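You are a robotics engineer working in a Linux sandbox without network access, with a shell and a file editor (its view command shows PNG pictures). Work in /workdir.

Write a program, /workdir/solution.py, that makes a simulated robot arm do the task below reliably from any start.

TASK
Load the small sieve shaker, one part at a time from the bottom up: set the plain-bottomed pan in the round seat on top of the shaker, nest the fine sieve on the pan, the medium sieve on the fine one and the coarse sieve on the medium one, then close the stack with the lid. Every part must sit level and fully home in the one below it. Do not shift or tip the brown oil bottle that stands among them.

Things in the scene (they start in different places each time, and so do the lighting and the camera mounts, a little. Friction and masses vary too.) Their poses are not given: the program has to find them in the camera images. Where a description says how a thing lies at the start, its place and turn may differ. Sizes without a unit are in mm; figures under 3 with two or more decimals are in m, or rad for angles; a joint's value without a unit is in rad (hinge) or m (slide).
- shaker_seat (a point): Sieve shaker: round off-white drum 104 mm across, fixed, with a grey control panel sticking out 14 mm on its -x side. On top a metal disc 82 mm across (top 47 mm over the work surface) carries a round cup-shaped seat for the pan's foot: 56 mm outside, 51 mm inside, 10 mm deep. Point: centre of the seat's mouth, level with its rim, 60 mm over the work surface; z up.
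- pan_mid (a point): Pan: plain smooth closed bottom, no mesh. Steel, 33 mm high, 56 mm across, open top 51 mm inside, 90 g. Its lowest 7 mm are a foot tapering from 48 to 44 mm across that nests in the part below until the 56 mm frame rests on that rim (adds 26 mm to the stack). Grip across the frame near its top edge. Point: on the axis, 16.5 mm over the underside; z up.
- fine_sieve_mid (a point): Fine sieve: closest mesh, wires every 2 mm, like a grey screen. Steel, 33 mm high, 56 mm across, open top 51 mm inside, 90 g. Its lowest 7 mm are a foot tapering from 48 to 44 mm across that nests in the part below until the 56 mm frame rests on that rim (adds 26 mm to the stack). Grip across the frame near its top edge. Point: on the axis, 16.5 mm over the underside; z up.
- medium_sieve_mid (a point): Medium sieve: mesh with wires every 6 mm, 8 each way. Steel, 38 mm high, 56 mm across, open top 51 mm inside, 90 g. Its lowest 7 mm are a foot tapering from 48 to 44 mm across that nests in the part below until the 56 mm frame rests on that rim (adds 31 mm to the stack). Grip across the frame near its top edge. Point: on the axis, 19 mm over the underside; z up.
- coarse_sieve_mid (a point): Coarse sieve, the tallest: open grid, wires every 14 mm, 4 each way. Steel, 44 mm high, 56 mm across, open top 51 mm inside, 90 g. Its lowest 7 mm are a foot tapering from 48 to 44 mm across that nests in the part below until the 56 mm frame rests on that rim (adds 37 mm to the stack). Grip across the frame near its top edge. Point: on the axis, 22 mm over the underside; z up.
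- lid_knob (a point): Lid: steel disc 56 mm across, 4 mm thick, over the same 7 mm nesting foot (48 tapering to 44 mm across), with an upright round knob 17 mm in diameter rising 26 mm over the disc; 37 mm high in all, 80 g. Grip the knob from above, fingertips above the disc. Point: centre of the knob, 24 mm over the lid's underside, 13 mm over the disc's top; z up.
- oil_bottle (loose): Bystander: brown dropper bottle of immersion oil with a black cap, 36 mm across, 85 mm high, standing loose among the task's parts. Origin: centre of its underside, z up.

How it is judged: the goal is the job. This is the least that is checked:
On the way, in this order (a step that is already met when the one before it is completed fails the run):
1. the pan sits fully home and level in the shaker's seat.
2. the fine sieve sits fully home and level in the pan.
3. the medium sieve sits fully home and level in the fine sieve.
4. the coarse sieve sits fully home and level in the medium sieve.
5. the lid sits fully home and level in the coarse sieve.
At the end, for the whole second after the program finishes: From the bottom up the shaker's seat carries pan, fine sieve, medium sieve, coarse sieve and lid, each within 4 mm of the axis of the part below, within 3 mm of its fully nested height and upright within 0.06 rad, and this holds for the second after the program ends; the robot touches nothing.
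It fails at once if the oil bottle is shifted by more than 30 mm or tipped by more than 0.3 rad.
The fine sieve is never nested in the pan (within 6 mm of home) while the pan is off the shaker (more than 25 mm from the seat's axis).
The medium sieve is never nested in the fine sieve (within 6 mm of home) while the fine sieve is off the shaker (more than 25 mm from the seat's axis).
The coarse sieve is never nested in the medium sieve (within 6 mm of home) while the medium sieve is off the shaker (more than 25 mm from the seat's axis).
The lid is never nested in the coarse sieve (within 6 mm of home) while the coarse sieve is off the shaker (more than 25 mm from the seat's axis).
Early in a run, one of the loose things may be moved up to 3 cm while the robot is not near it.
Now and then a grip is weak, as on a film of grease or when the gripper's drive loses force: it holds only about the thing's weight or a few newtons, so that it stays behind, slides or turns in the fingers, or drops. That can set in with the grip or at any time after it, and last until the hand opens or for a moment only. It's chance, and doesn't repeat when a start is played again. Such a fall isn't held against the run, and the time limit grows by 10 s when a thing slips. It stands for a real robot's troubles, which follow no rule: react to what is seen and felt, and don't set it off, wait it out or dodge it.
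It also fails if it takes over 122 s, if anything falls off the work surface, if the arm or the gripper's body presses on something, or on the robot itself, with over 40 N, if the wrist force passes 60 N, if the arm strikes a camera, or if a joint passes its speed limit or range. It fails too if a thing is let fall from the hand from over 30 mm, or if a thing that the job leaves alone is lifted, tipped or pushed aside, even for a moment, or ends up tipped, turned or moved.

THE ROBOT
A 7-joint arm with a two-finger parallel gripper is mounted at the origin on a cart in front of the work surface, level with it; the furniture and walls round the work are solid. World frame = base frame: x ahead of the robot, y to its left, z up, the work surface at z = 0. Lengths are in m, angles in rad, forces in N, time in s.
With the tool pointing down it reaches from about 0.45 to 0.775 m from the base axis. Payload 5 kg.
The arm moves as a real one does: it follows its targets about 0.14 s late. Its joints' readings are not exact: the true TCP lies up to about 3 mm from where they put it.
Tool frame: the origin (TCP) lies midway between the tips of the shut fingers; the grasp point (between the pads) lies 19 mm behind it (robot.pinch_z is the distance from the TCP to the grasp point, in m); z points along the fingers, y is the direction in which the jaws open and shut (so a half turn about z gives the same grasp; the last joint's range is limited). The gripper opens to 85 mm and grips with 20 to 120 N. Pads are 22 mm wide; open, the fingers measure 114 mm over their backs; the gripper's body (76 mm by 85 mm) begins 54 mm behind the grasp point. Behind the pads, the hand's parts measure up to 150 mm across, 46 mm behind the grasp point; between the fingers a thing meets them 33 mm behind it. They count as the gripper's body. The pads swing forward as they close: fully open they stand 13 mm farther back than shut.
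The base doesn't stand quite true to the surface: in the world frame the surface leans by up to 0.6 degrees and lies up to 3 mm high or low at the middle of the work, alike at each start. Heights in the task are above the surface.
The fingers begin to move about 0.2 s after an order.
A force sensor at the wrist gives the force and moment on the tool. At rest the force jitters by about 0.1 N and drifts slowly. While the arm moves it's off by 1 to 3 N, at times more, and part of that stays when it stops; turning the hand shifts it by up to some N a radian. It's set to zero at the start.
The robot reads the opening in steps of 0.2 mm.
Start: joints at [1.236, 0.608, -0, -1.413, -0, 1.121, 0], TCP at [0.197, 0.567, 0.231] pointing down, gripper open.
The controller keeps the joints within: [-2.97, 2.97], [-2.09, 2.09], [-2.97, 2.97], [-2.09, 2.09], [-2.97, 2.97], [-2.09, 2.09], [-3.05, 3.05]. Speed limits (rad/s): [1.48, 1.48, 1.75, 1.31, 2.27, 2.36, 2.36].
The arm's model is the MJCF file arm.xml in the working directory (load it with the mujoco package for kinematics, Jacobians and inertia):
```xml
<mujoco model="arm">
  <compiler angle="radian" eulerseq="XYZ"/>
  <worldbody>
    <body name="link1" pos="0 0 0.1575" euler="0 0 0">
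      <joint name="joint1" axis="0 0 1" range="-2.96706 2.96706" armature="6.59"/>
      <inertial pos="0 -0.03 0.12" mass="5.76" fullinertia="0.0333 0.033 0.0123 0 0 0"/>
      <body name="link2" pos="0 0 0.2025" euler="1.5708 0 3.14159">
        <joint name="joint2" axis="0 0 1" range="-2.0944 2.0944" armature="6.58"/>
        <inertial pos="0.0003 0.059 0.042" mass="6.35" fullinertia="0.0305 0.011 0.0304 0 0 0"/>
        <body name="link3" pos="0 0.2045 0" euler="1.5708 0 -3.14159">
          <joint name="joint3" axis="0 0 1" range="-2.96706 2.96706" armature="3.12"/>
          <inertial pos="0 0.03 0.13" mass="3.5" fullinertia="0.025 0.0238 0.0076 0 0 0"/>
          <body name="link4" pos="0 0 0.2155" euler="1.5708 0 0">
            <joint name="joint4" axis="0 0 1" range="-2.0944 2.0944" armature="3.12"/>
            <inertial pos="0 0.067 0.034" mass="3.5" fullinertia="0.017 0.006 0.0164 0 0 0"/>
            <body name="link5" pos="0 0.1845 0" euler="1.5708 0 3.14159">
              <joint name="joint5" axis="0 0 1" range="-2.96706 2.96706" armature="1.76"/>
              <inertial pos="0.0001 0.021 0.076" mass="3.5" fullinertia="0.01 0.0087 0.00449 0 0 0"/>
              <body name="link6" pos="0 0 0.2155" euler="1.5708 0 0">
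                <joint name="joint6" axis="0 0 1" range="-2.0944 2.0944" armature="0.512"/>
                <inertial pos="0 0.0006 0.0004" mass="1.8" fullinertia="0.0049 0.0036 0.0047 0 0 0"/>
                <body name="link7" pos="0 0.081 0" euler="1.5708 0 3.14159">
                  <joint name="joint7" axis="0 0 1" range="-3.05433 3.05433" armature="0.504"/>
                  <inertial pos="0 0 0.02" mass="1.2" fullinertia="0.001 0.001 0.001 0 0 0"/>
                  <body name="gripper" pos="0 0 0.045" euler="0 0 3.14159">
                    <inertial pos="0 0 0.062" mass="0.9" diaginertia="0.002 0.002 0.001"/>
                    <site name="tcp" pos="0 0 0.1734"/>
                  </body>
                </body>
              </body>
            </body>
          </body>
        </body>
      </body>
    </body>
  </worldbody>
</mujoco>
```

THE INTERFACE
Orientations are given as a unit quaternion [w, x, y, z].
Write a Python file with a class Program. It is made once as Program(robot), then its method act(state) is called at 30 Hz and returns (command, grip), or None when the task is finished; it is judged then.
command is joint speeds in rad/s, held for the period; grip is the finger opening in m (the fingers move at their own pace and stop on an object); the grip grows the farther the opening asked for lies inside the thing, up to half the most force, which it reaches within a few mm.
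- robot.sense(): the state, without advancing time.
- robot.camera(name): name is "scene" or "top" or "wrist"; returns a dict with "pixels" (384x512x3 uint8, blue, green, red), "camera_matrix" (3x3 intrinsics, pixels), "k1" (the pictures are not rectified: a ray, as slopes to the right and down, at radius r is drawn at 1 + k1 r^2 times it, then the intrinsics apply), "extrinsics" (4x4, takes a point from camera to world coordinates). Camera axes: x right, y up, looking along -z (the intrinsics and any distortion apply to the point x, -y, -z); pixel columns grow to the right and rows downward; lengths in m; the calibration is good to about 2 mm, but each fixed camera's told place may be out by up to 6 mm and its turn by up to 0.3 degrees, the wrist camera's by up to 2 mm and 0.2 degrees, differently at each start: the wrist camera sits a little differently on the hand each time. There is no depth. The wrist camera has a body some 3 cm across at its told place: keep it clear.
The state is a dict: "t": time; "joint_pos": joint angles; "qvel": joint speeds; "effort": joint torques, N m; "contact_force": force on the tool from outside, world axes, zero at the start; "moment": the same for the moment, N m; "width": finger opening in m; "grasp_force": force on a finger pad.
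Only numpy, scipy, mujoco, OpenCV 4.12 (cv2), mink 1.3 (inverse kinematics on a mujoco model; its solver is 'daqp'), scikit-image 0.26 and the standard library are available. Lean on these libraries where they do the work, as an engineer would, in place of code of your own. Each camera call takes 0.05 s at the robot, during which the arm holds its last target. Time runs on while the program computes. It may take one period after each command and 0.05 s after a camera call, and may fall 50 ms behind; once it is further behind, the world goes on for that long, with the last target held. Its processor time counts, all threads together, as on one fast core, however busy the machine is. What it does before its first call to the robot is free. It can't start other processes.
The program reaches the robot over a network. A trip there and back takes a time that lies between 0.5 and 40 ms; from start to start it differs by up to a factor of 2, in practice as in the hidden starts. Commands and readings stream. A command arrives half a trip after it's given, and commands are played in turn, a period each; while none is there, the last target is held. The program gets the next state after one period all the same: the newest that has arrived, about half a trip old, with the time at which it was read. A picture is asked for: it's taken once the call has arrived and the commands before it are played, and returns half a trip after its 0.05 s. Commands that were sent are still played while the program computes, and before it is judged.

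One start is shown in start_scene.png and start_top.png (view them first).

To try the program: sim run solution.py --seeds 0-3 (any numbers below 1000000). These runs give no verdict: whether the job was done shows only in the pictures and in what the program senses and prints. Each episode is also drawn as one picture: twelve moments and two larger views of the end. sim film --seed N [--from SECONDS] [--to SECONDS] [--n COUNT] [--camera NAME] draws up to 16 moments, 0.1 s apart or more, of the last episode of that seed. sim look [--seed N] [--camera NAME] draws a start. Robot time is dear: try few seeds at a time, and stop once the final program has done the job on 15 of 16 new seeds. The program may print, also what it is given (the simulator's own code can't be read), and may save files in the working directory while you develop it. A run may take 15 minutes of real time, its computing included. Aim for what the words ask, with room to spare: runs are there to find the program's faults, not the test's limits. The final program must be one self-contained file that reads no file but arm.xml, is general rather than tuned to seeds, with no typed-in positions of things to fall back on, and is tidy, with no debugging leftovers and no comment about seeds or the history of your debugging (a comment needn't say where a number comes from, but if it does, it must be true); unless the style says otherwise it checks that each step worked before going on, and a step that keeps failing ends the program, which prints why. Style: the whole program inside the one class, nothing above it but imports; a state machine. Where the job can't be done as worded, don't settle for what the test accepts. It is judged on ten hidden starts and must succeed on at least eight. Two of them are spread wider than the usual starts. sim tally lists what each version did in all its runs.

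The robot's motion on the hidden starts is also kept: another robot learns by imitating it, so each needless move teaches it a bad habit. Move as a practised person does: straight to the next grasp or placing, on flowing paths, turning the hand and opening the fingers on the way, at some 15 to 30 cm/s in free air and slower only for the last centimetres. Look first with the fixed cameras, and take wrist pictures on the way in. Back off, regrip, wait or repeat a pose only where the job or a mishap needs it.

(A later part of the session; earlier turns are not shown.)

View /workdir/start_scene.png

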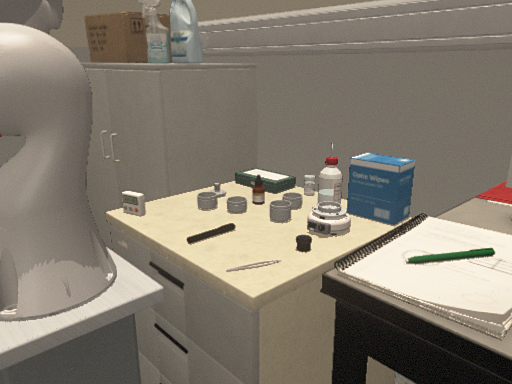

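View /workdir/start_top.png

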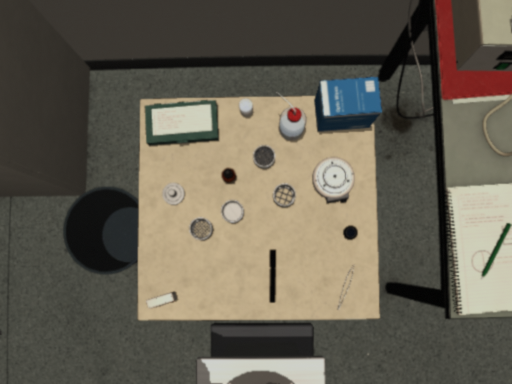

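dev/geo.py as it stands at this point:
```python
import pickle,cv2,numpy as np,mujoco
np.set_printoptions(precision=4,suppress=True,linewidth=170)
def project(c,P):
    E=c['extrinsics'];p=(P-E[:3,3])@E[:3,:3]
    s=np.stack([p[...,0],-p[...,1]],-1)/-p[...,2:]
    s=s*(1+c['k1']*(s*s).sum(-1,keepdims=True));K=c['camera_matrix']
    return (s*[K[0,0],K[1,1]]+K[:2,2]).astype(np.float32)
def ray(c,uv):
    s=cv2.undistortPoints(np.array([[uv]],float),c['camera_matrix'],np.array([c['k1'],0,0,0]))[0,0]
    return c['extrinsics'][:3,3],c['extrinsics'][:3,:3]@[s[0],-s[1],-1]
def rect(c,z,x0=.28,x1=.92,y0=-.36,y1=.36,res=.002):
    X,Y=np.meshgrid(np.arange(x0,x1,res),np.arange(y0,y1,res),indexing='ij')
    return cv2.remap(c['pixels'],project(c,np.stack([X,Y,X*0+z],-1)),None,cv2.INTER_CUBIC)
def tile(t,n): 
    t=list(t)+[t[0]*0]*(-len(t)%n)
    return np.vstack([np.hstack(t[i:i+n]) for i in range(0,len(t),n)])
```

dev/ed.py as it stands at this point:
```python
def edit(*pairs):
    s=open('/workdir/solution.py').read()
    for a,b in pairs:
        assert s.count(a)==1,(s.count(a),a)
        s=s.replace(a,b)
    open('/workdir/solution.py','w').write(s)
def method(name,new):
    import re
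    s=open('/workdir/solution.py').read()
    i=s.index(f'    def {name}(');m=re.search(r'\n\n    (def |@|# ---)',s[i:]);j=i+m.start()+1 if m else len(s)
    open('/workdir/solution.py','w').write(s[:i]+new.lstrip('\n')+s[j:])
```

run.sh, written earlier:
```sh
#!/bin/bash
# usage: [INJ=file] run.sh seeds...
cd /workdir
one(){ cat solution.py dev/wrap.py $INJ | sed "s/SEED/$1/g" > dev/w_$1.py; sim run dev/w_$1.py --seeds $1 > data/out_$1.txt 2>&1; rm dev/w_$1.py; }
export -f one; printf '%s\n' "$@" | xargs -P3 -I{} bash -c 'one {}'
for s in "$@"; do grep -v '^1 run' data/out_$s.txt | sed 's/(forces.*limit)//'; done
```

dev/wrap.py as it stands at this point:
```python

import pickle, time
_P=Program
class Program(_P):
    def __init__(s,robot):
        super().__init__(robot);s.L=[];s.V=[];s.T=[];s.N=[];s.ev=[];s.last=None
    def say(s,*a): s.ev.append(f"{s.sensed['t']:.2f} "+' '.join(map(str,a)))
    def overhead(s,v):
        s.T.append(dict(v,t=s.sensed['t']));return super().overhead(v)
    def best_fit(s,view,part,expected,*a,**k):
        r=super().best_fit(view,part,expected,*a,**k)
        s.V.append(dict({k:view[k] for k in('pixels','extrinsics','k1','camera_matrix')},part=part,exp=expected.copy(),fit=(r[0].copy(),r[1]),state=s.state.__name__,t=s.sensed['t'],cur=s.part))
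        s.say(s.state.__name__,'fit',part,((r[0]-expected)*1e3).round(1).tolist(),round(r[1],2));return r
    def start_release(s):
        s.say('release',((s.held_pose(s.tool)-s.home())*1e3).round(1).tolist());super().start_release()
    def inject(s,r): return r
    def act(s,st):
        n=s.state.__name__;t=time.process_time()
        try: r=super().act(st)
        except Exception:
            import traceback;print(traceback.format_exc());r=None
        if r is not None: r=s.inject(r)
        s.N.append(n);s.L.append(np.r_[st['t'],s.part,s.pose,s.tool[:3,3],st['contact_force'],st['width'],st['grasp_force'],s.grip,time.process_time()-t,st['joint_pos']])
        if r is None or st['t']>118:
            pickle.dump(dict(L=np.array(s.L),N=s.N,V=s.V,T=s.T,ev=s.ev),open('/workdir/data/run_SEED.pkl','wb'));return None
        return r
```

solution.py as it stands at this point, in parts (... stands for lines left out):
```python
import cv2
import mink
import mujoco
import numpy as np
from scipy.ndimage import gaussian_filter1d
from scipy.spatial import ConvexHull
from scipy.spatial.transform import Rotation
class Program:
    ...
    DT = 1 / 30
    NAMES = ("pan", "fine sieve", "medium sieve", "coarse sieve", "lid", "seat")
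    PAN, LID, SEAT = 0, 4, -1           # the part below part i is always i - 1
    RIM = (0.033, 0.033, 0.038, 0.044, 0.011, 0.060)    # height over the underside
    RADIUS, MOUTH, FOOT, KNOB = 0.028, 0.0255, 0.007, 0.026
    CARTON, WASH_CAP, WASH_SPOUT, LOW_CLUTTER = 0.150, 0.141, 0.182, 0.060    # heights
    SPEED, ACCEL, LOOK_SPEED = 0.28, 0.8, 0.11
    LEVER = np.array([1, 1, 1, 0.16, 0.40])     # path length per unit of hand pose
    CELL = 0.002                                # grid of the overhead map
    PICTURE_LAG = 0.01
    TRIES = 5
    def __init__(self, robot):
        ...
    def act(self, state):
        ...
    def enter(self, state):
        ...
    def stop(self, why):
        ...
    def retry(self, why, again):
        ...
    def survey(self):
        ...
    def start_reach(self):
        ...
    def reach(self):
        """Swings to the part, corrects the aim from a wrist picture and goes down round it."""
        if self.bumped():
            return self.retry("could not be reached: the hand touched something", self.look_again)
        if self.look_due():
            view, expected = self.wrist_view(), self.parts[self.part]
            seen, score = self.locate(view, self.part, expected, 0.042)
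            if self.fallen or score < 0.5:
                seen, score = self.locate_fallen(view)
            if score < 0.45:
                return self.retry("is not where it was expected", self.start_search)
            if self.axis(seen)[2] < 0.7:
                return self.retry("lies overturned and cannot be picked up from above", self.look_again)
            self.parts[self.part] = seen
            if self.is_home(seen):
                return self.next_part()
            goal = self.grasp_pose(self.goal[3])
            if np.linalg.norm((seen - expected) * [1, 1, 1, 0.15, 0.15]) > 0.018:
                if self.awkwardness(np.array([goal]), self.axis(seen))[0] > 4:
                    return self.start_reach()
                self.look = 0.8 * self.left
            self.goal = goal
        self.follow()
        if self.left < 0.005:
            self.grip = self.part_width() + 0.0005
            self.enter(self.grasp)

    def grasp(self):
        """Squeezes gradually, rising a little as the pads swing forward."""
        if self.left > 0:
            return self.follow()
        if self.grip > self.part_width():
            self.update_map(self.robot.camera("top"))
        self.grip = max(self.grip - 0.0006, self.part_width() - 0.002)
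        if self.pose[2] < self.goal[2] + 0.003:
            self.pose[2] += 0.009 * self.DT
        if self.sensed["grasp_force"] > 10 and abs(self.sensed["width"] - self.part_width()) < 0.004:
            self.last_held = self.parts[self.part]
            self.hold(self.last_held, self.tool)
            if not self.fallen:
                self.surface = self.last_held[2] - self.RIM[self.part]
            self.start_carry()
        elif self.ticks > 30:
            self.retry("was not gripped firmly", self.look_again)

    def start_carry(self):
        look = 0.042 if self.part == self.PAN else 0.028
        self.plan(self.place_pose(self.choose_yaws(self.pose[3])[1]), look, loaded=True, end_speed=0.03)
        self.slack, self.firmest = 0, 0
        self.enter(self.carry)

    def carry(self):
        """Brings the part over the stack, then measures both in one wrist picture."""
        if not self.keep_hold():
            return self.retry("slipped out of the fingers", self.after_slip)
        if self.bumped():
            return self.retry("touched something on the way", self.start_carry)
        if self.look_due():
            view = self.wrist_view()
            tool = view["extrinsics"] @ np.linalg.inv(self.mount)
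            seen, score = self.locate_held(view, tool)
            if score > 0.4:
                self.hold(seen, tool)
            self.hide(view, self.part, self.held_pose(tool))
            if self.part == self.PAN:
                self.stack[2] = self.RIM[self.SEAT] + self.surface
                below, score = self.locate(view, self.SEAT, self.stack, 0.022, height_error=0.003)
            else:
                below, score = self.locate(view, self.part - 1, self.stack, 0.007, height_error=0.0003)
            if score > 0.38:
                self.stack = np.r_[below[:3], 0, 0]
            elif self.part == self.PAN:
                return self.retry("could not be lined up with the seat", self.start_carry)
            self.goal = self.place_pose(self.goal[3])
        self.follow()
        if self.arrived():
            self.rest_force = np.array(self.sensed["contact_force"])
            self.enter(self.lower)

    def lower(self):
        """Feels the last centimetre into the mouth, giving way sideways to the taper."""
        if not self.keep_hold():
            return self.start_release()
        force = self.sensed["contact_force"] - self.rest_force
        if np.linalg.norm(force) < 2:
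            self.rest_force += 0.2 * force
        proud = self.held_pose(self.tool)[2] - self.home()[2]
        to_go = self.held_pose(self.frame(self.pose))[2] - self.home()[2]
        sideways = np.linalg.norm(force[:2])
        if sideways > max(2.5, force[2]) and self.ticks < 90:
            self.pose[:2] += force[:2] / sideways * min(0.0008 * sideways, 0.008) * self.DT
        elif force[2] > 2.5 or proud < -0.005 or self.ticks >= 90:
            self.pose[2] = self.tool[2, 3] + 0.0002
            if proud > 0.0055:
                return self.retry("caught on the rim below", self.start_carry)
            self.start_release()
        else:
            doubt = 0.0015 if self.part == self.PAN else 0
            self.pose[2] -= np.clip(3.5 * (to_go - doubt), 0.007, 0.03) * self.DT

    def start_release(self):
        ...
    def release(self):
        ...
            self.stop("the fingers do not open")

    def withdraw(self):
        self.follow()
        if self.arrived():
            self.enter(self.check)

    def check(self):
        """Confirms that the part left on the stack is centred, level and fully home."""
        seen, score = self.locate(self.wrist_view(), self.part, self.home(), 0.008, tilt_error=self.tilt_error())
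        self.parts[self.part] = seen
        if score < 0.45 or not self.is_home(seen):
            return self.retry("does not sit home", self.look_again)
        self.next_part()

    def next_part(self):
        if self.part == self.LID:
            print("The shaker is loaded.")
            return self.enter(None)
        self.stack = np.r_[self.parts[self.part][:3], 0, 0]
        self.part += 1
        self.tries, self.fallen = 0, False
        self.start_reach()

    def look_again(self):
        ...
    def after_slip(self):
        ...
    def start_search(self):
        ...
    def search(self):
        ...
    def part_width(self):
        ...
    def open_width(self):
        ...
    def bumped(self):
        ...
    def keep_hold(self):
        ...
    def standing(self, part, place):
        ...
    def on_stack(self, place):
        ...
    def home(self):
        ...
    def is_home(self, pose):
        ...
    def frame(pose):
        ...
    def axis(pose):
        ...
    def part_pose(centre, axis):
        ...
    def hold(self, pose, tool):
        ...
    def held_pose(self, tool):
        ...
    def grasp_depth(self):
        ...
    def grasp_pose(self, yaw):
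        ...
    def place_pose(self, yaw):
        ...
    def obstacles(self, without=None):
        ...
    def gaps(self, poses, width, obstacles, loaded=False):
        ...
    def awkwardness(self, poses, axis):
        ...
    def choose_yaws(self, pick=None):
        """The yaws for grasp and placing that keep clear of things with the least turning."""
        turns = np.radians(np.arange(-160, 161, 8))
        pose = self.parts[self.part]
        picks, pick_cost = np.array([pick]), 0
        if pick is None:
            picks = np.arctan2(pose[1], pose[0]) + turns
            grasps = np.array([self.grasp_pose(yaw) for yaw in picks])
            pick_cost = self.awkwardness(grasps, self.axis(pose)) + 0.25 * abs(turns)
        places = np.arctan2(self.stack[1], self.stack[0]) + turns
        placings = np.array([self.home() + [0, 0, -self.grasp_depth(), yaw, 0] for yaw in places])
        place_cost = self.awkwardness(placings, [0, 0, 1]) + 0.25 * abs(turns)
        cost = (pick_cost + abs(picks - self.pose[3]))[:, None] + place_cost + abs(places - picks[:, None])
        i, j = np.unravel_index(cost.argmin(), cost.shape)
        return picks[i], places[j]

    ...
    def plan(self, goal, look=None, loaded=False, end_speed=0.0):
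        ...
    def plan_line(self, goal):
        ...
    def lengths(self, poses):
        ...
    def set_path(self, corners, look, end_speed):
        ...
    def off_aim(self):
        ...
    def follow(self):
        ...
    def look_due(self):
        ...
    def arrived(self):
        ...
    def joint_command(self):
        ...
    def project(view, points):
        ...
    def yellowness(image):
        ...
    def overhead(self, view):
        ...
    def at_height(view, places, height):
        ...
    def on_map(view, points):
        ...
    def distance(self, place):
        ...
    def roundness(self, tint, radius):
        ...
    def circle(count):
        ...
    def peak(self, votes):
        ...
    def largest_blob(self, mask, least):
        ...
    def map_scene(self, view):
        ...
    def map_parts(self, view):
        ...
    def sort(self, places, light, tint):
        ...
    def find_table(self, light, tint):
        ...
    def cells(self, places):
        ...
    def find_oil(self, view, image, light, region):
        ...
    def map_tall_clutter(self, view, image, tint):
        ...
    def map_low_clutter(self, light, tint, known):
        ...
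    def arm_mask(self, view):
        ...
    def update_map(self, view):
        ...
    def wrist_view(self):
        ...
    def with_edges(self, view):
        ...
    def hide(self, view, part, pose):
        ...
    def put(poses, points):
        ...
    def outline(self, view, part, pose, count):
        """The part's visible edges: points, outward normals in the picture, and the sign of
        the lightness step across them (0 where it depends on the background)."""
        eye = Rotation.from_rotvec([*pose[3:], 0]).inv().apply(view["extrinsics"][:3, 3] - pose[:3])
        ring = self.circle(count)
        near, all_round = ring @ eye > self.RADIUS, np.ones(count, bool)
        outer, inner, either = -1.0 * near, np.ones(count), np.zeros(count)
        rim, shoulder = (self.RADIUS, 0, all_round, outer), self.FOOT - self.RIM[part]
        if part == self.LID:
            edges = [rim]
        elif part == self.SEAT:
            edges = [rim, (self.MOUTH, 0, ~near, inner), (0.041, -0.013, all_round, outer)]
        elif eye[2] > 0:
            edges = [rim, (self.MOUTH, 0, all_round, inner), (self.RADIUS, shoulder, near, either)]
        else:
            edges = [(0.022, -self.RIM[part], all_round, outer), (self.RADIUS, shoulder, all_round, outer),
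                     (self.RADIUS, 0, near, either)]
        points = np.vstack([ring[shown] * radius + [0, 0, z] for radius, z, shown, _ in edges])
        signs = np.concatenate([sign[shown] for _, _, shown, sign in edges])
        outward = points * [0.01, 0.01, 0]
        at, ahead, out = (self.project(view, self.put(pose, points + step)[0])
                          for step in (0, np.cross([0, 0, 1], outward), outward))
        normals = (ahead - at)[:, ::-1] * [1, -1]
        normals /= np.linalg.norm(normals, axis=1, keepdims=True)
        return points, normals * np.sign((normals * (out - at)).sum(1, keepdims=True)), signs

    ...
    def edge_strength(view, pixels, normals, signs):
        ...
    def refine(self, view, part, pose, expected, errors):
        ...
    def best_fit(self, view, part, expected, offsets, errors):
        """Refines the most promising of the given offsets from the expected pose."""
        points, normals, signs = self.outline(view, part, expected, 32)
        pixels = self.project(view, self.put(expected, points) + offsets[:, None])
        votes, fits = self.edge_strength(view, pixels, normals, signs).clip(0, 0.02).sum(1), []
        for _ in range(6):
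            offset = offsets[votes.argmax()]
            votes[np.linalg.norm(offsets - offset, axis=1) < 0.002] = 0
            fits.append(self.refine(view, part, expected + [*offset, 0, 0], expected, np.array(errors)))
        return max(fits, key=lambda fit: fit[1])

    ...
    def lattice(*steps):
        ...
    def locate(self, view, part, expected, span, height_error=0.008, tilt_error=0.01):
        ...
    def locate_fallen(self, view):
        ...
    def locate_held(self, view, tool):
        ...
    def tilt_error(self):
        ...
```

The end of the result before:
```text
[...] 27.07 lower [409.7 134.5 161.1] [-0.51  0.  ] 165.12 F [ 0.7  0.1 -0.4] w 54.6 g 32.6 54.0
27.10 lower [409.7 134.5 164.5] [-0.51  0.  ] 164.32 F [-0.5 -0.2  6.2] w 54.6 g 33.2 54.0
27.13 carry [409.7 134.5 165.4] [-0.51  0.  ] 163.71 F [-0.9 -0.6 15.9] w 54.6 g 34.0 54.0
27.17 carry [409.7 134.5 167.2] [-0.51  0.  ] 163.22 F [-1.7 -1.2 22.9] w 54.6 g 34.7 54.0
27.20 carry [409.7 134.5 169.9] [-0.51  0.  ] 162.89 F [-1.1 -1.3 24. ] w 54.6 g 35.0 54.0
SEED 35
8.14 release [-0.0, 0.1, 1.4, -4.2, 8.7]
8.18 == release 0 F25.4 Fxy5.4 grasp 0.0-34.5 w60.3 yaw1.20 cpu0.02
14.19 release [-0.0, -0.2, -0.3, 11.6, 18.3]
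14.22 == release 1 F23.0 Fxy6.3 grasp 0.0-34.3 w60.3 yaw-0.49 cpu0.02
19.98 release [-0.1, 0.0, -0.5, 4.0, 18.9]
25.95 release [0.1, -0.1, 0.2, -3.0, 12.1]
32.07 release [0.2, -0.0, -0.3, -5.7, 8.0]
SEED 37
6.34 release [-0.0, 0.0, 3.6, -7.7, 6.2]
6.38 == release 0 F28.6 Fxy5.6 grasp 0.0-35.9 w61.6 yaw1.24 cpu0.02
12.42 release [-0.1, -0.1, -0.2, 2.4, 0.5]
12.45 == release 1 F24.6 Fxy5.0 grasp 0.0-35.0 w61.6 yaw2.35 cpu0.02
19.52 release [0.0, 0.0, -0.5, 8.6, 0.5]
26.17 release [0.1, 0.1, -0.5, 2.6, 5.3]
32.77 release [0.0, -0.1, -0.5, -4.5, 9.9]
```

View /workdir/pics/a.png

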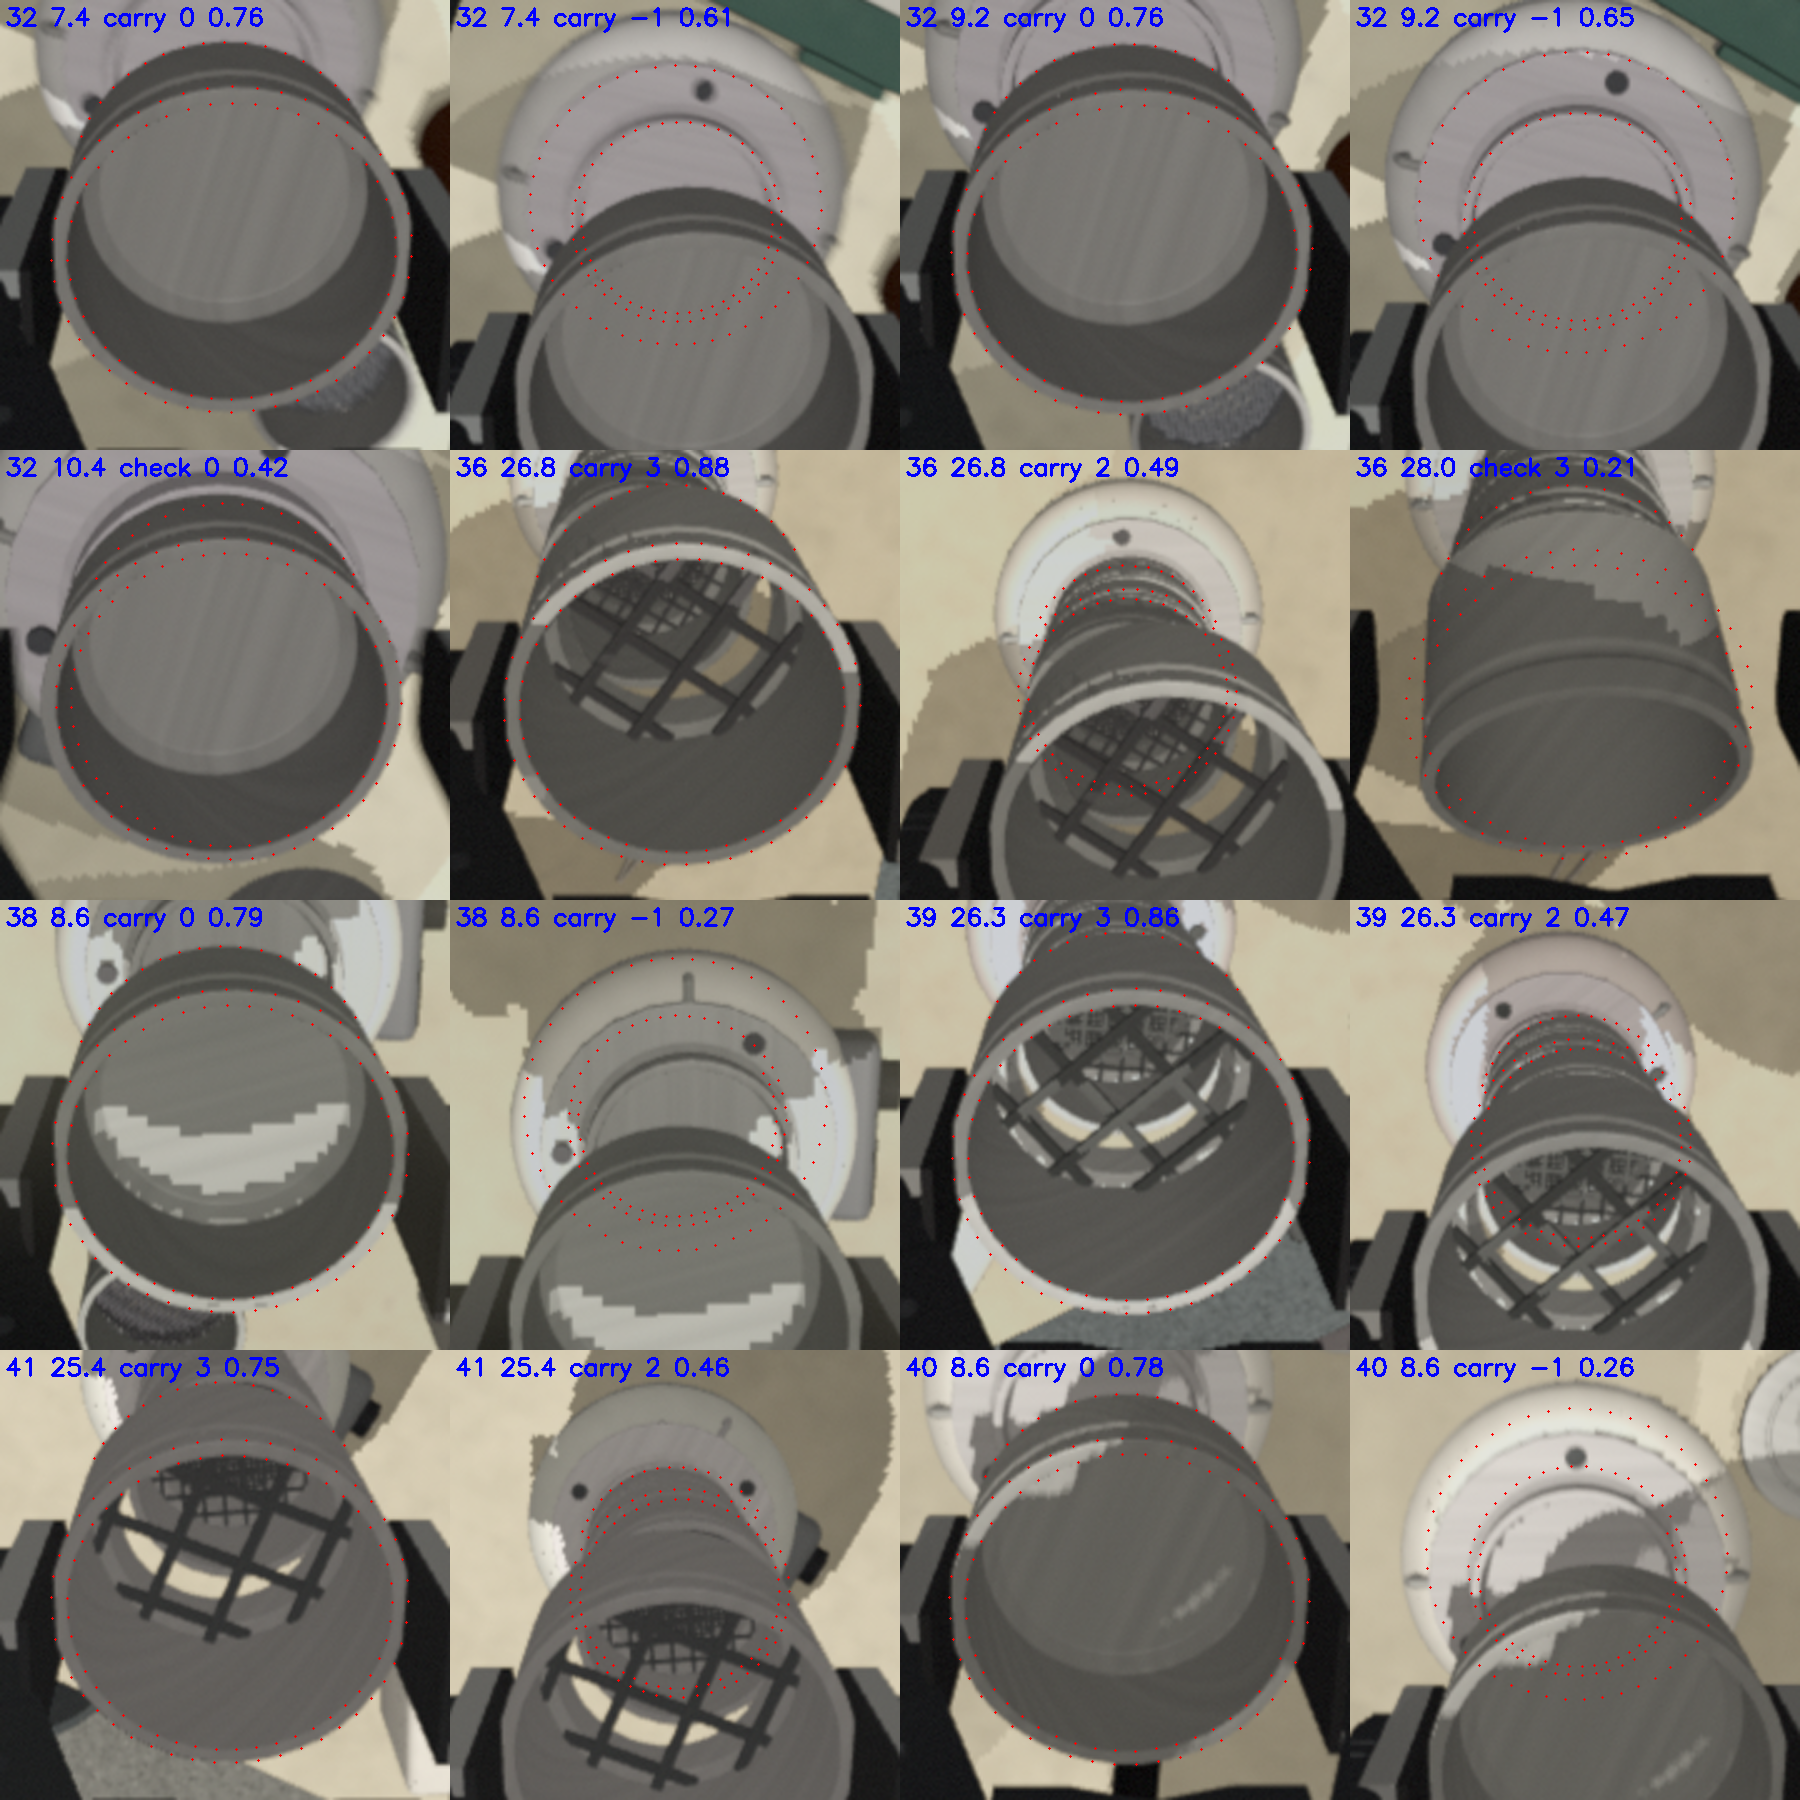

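```bash
cd /workdir; mkdir -p data/old; cp data/run_{0,2,4,5,8,11,14,3?,4?}.pkl data/old/; cat > dev/seat.py <<'E'
import sys;sys.path.insert(0,'.')
from geo import *
from solution import Program
import glob,time
p=Program(None);C=[]
for f in sorted(glob.glob('data/old/*.pkl')):
    V=pickle.load(open(f,'rb'))['V']
    ch=[u for u in V if u['state']=='check' and u['cur']==0]
    for k,v in enumerate(V):
        if v['part']==-1 and sum(c[0]==f for c in C)<2:
            p.with_edges(v);p.hide(v,0,V[k-1]['fit'][0]);e=v['exp'].copy();e[2]=[u for u in V[:3] if u['state']=='reach'][-1]['fit'][0][2]+.027
            C.append((f,v,e,ch[-1]['fit'][0]*[1,1,1,0,0]-[0,0,.026,0,0] if ch else None))
if len(sys.argv)>1:
  for z in (-.058,-.05,-.04):
    out=[]
    for f,v,e,c in C:
        if c is None: continue
        ring=p.circle(90);ring=ring[ring@(v['extrinsics'][:3,3]-c[:3])>0.0];rs=np.arange(.046,.058,.0001)
        uv=p.project(v,ring*rs[:,None,None]+c[:3]+[0,0,z]);n=uv[-1]-uv[0];n/=np.linalg.norm(n,axis=1,keepdims=True)
        r=rs[p.edge_strength(v,uv,n,np.zeros(len(n))).argmax(0)];d=ring@(v['extrinsics'][:3,3]-c[:3]);out.append([np.median(r[d>.055]),np.median(r[d<.035])])
    print(z,np.mean(out,0)*1e3,np.std(out,0)*1e3)
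  for f,v,e,c in C:
    if c is not None: print(c[:3].round(4),round((e[2]-c[2])*1e3,1),end='; ')
else:
  rng=np.random.default_rng(0);Z=[]
  for f,v,e,c in C:
    t=time.time();r=p.locate(v,-1,e,.022,.002);t=time.time()-t
    bad=sum(np.linalg.norm(p.locate(v,-1,e+np.r_[rng.uniform(-.003,.003,3),0,0],.022,.002)[0][:2]-r[0][:2])>.0015 for _ in range(10))
    if c is not None: Z.append((r[0]-c)[:3]*1e3)
    print(f[-7:],None if c is None else Z[-1].round(1),round(r[1],2),bad,round(t,3))
  print(np.mean(Z,0),np.std(Z,0))
E
python dev/seat.py 1
```

```text
-0.058 [52.8159 55.2432] [0.549  0.6345]
-0.05 [53.2273 54.3614] [0.5718 0.4784]
-0.04 [53.6818 53.225 ] [0.6489 0.4866]
[ 0.5683 -0.2239  0.0564] 2.3; [ 0.5683 -0.2239  0.0564] 2.3; [ 0.4442 -0.0446  0.0561] 0.5; [ 0.4442 -0.0446  0.0561] 0.5; [0.6136 0.2073 0.0588] -1.8; [ 0.609  -0.1498  0.056 ] 0.5; [ 0.6306 -0.2018  0.0545] 0.2; [0.5742 0.015  0.0573] 0.5; [0.6093 0.2245 0.0592] -2.9; [0.6093 0.2245 0.0592] -2.9; [ 0.534  -0.191   0.0554] 2.6; [0.527  0.1209 0.058 ] -1.4; [0.4857 0.0335 0.0559] -0.9; [ 0.4713 -0.1625  0.0554] 0.7; [0.4069 0.1684 0.057 ] -0.1; [0.4054 0.1383 0.0581] -1.9; [ 0.5948 -0.1667  0.0544] 1.2; [0.5168 0.0465 0.0557] -0.3; [0.5168 0.0465 0.0557] -0.3; [0.4528 0.1393 0.0597] 1.6; [0.537  0.0609 0.0563] 1.8; [ 0.6118 -0.1041  0.0567] 2.7;
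```

```bash
cd /workdir/dev; python - <<'E'
from ed import *
edit(("            edges = [rim, (self.MOUTH, 0, ~near, inner), (0.041, -0.013, all_round, outer)]",
'''            disc, drum = (0.0407, -0.013, all_round, outer), (0.0535, -0.043, near, either)
            edges = [rim, (self.MOUTH, 0, ~near, inner), disc, drum]'''),
("        for _ in range(6):\n            offset","        for _ in range(10 if part == self.SEAT else 5):\n            offset"),
)
E
cd ..; python dev/seat.py
```

```text
n_0.pkl [-0.6  1.4  1. ] 0.65 0 0.039
n_0.pkl [-0.   0.8  1.1] 0.76 0 0.026
_11.pkl [-0.9  0.3  0.1] 0.68 0 0.026
_11.pkl [-0.5  0.5 -0.3] 0.68 0 0.027
_14.pkl [ 0.1 -0.  -0.8] 0.54 0 0.028
n_2.pkl [-0.3  0.3  0.7] 0.68 0 0.028
_30.pkl [-0.9  0.6  0.3] 0.67 0 0.029
_31.pkl [-0.2 -0.1 -0.2] 0.7 0 0.029
_32.pkl [-0.1  0.5 -3.2] 0.68 0 0.028
_32.pkl [ 0.3  0.2 -2.6] 0.76 0 0.028
_33.pkl [-0.1  0.7  1.3] 0.69 0 0.028
_34.pkl [ 0.4  0.2 -0.4] 0.81 0 0.032
_35.pkl [ 0.1  0.2 -0.5] 0.75 0 0.028
_36.pkl [0.1 0.1 1.6] 0.57 0 0.028
_37.pkl [ 0.1  0.4 -1.6] 0.79 0 0.028
_38.pkl None 0.54 0 0.028
_38.pkl None 0.5 0 0.028
_39.pkl [0.1 0.1 0.3] 0.71 0 0.029
n_4.pkl [0.2 0.1 0.5] 0.79 0 0.029
_40.pkl [-0.6  0.2 -0.6] 0.61 0 0.029
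_40.pkl [-0.2  0.2 -0.3] 0.62 0 0.03
_41.pkl [-0.1 -0.2  0.7] 0.65 0 0.032
n_5.pkl [-0.2  0.6  1.2] 0.7 0 0.034
n_8.pkl [0.3 0.6 0.8] 0.87 0 0.031
[-0.1376  0.3529 -0.033 ] [0.3537 0.3397 1.178 ]
```

```bash
cd /workdir/dev; python - <<'E'
from ed import *
method('carry','''
    def carry(self):
        """Brings the part over the stack and corrects the aim by how it sits in the fingers."""
        if not self.keep_hold():
            return self.retry("slipped out of the fingers", self.after_slip)
        if self.bumped():
            return self.retry("touched something on the way", self.start_carry)
        if self.look_due():
            view = self.wrist_view()
            tool = view["extrinsics"] @ np.linalg.inv(self.mount)
            seen, score = self.locate_held(view, tool)
            if score > 0.4:
                self.hold(seen, tool)
            self.hide(view, self.part, self.held_pose(tool))
            if not self.sight_stack(view):
                return self.retry("could not be lined up with the seat", self.start_carry)
            self.goal = self.place_pose(self.goal[3])
        self.follow()
        if self.arrived():
            self.rest_force = np.array(self.sensed["contact_force"])
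            self.enter(self.lower)

    def sight_stack(self, view):
        """Measures the mouth past the held part; False if its place remains unknown.

        A stacked part was measured close up when it was let go, so only after a mishap
        is it measured again.
        """
        if self.part == self.PAN:
            seen, score = self.locate(view, self.SEAT, self.standing(self.SEAT, self.stack[:2]), 0.022, 0.002)
            if score < 0.38:
                return False
            self.stack[:3] = seen[:3]
        elif self.tries:
            seen, score = self.locate(view, self.part - 1, self.parts[self.part - 1], 0.003, 0.0003)
            if score > 0.55 and np.linalg.norm(seen[:2] - self.parts[self.part - 1][:2]) < 0.004:
                self.stack[:2] = seen[:2]
        return True
''')
method('check','''
    def check(self):
        """Confirms that the part left on the stack is centred, level and fully home."""
        view = self.wrist_view()
        fits = [self.locate(view, self.part, expected, 0.005, tilt_error=self.tilt_error())
                for expected in (self.home(), self.last_held * [1, 1, 1, 0, 0])]
        seen, score = max(fits, key=lambda fit: fit[1])
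        if score < 0.45 or not self.is_home(seen):
            self.parts[self.part] = self.home()
            return self.retry("does not sit home", self.look_again)
        self.parts[self.part] = seen
        self.next_part()
''')
method('is_home','''
    def height_doubt(self):
        """The seat's height is known only by sight, the stack's from close up as well."""
        return 0.0025 if self.part == self.PAN else 0.0

    def is_home(self, pose):
        error = pose - self.home()
        return (np.linalg.norm(error[:2]) < 0.004 and abs(error[2]) < 0.003 + self.height_doubt()
                and np.linalg.norm(error[3:]) < 0.055)
''')
edit(('''            doubt = 0.0015 if self.part == self.PAN else 0
''',''),("(to_go - doubt)","(to_go - self.height_doubt())"),
("proud < -0.005 or","proud < -0.003 - self.height_doubt() or"),
("if proud > 0.0055:","if proud > 0.004 + self.height_doubt():"),
("        self.stack = np.r_[self.parts[self.part][:3], 0, 0]\n","        self.stack, self.stack_yaw = np.r_[self.parts[self.part][:3], 0, 0], self.pose[3]\n"),
("        cost = (pick_cost +",'''        if self.part != self.PAN:
            # The wrist camera's mounting error cancels at the yaw the stack was measured with.
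            place_cost[abs(places - self.stack_yaw) > 0.3] = np.inf
        cost = (pick_cost +'''),
('''            self.hold(self.last_held, self.tool)
''','''            self.hold(self.last_held, self.tool)
            self.held[:, 1] = 0     # the pads centre and square the part between them
'''),
("self.part, expected, 0.042)","self.part, expected, 0.046)"),
)
E
cd ..; sed -i "s/        s.V.append(dict({k/        return r\n    def locate(s,view,part,expected,*a,**k):\n        r=super().locate(view,part,expected,*a,**k)\n        return r if s.mute else s.rec(view,part,expected,r)\n    mute=False\n    def locate_held(s,view,tool): return s.rec(view,s.part,s.held_pose(tool),super().locate_held(view,tool))\n    def locate_fallen(s,view):\n        s.mute=True;r=super().locate_fallen(view);s.mute=False;return s.rec(view,s.part,s.parts[s.part],r)\n    def rec(s,view,part,expected,r):\n&/" dev/wrap.py
cat > dev/h.py <<'E'
import sys;sys.path.insert(0,'.')
from geo import *
from solution import Program
import glob
for f in sys.argv[1:]:
    d=pickle.load(open(f,'rb'));p=Program(None);p.map_scene(d['T'][0]);o=p.oil[0].copy();P=np.array(p.parts);out=[]
    for v in d['T'][1:]:
        l=d['L'][np.argmin(abs(d['L'][:,0]-v['t']))];p.part=int(l[1]);p.measured.update(l[17:24]);p.tool=p.measured.get_transform_frame_to_world('tcp','site').as_matrix();p.update_map(v)
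        out.append(int(1e3*np.linalg.norm(p.oil[0]-o)))
    print(f[-7:],'oil',out,'parts',(1e3*np.linalg.norm(np.array(p.parts)-P,axis=1)).astype(int),'pan',int(1e3*np.linalg.norm((d['V'][0]['fit'][0]-P[0])[:2])),'oil-pan',int(1e3*np.linalg.norm(o-P[0,:2])))
E
python dev/h.py data/old/*.pkl; dev/run.sh 32 38 39 41 36 37 | grep -v -E "drawn|printed"
```

```text
n_0.pkl oil [0, 0, 0, 0, 0, 0, 0, 0, 0] parts [ 0 16  0  0  2] pan 5 oil-pan 188
_11.pkl oil [0, 0, 0, 0, 0, 0, 0, 0, 0] parts [0 0 0 2 0] pan 25 oil-pan 78
_14.pkl oil [0, 13, 5, 11, 11, 7, 1, 2, 1] parts [ 0  2  2  0 15] pan 7 oil-pan 251
n_2.pkl oil [1, 1, 1, 0, 1, 0, 1, 0, 0] parts [ 0  0 27  0  0] pan 4 oil-pan 131
_30.pkl oil [0, 0, 1, 0, 0, 13, 1, 0, 0, 0] parts [ 0  0  0  0 25] pan 5 oil-pan 251
_31.pkl oil [0, 0, 9, 9, 11, 0, 13, 0, 17, 0] parts [ 0  0  0 18  0] pan 9 oil-pan 264
_32.pkl oil [0, 0, 0, 0, 0, 0, 0, 0, 0, 0, 0, 0] parts [0 0 0 0 0] pan 41 oil-pan 203
_33.pkl oil [0, 0, 1, 0, 0, 0, 0, 25, 0, 0] parts [0 2 0 0 0] pan 13 oil-pan 163
_34.pkl oil [0, 0, 0, 0, 0, 39, 39, 1, 1, 3] parts [ 0 16  0  0  0] pan 8 oil-pan 416
_35.pkl oil [0, 0, 1, 1, 1, 0, 1, 1, 1, 0] parts [ 0  0 25  0  2] pan 1 oil-pan 489
_36.pkl oil [0, 0, 0, 0, 0, 0, 0, 0, 0, 0, 0, 41] parts [ 0  0  0 24  0] pan 6 oil-pan 236
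_37.pkl oil [0, 0, 0, 0, 0, 0, 0, 10, 0, 0] parts [ 0  0  0  0 17] pan 7 oil-pan 186
_38.pkl oil [0, 0] parts [0 0 0 0 0] pan 20 oil-pan 229
_39.pkl oil [0, 0, 0, 0, 0, 0, 0, 0] parts [ 0  0 20  0  2] pan 4 oil-pan 278
n_4.pkl oil [0, 0, 0, 0, 0, 0, 0, 0, 0] parts [0 0 0 0 0] pan 6 oil-pan 208
_40.pkl oil [0, 0, 0, 0, 0, 0, 0, 0, 0, 0, 1] parts [ 0  0  2  0 23] pan 11 oil-pan 226
_41.pkl oil [0, 9, 9, 0, 0, 0, 0, 0] parts [ 0  0 26  0  0] pan 3 oil-pan 134
n_5.pkl oil [0, 0, 0, 0, 0, 0, 0, 0, 0] parts [ 0  0 25  0  0] pan 1 oil-pan 75
n_8.pkl oil [0, 0, 1, 0, 0, 0, 0, 0, 0] parts [0 2 0 0 0] pan 14 oil-pan 103
seed 32: ran (37.28 s, 0.06 s of it while the program computed)
  peaks : {'wrist_N': 14.74, 'joint_speed': 0.58}
    The shaker is loaded.
seed 38: ran (38.74 s, 0.1 s of it while the program computed)
  peaks : {'wrist_N': 24.46, 'joint_speed': 0.68}
    The shaker is loaded.
seed 39: ran (37.52 s, 0.06 s of it while the program computed)
  peaks : {'wrist_N': 32.49, 'joint_speed': 0.56}
    The shaker is loaded.
seed 41: ran (36.41 s, 0.05 s of it while the program computed)
  peaks : {'wrist_N': 29.78, 'joint_speed': 0.75}
    The shaker is loaded.
seed 36: ran (37.93 s, 0.11 s of it while the program computed)
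  peaks : {'wrist_N': 30.3, 'joint_speed': 0.62}
    The shaker is loaded.
seed 37: ran (36.25 s, 0.06 s of it while the program computed)
  peaks : {'wrist_N': 36.41, 'joint_speed': 0.61}
    The shaker is loaded.
```

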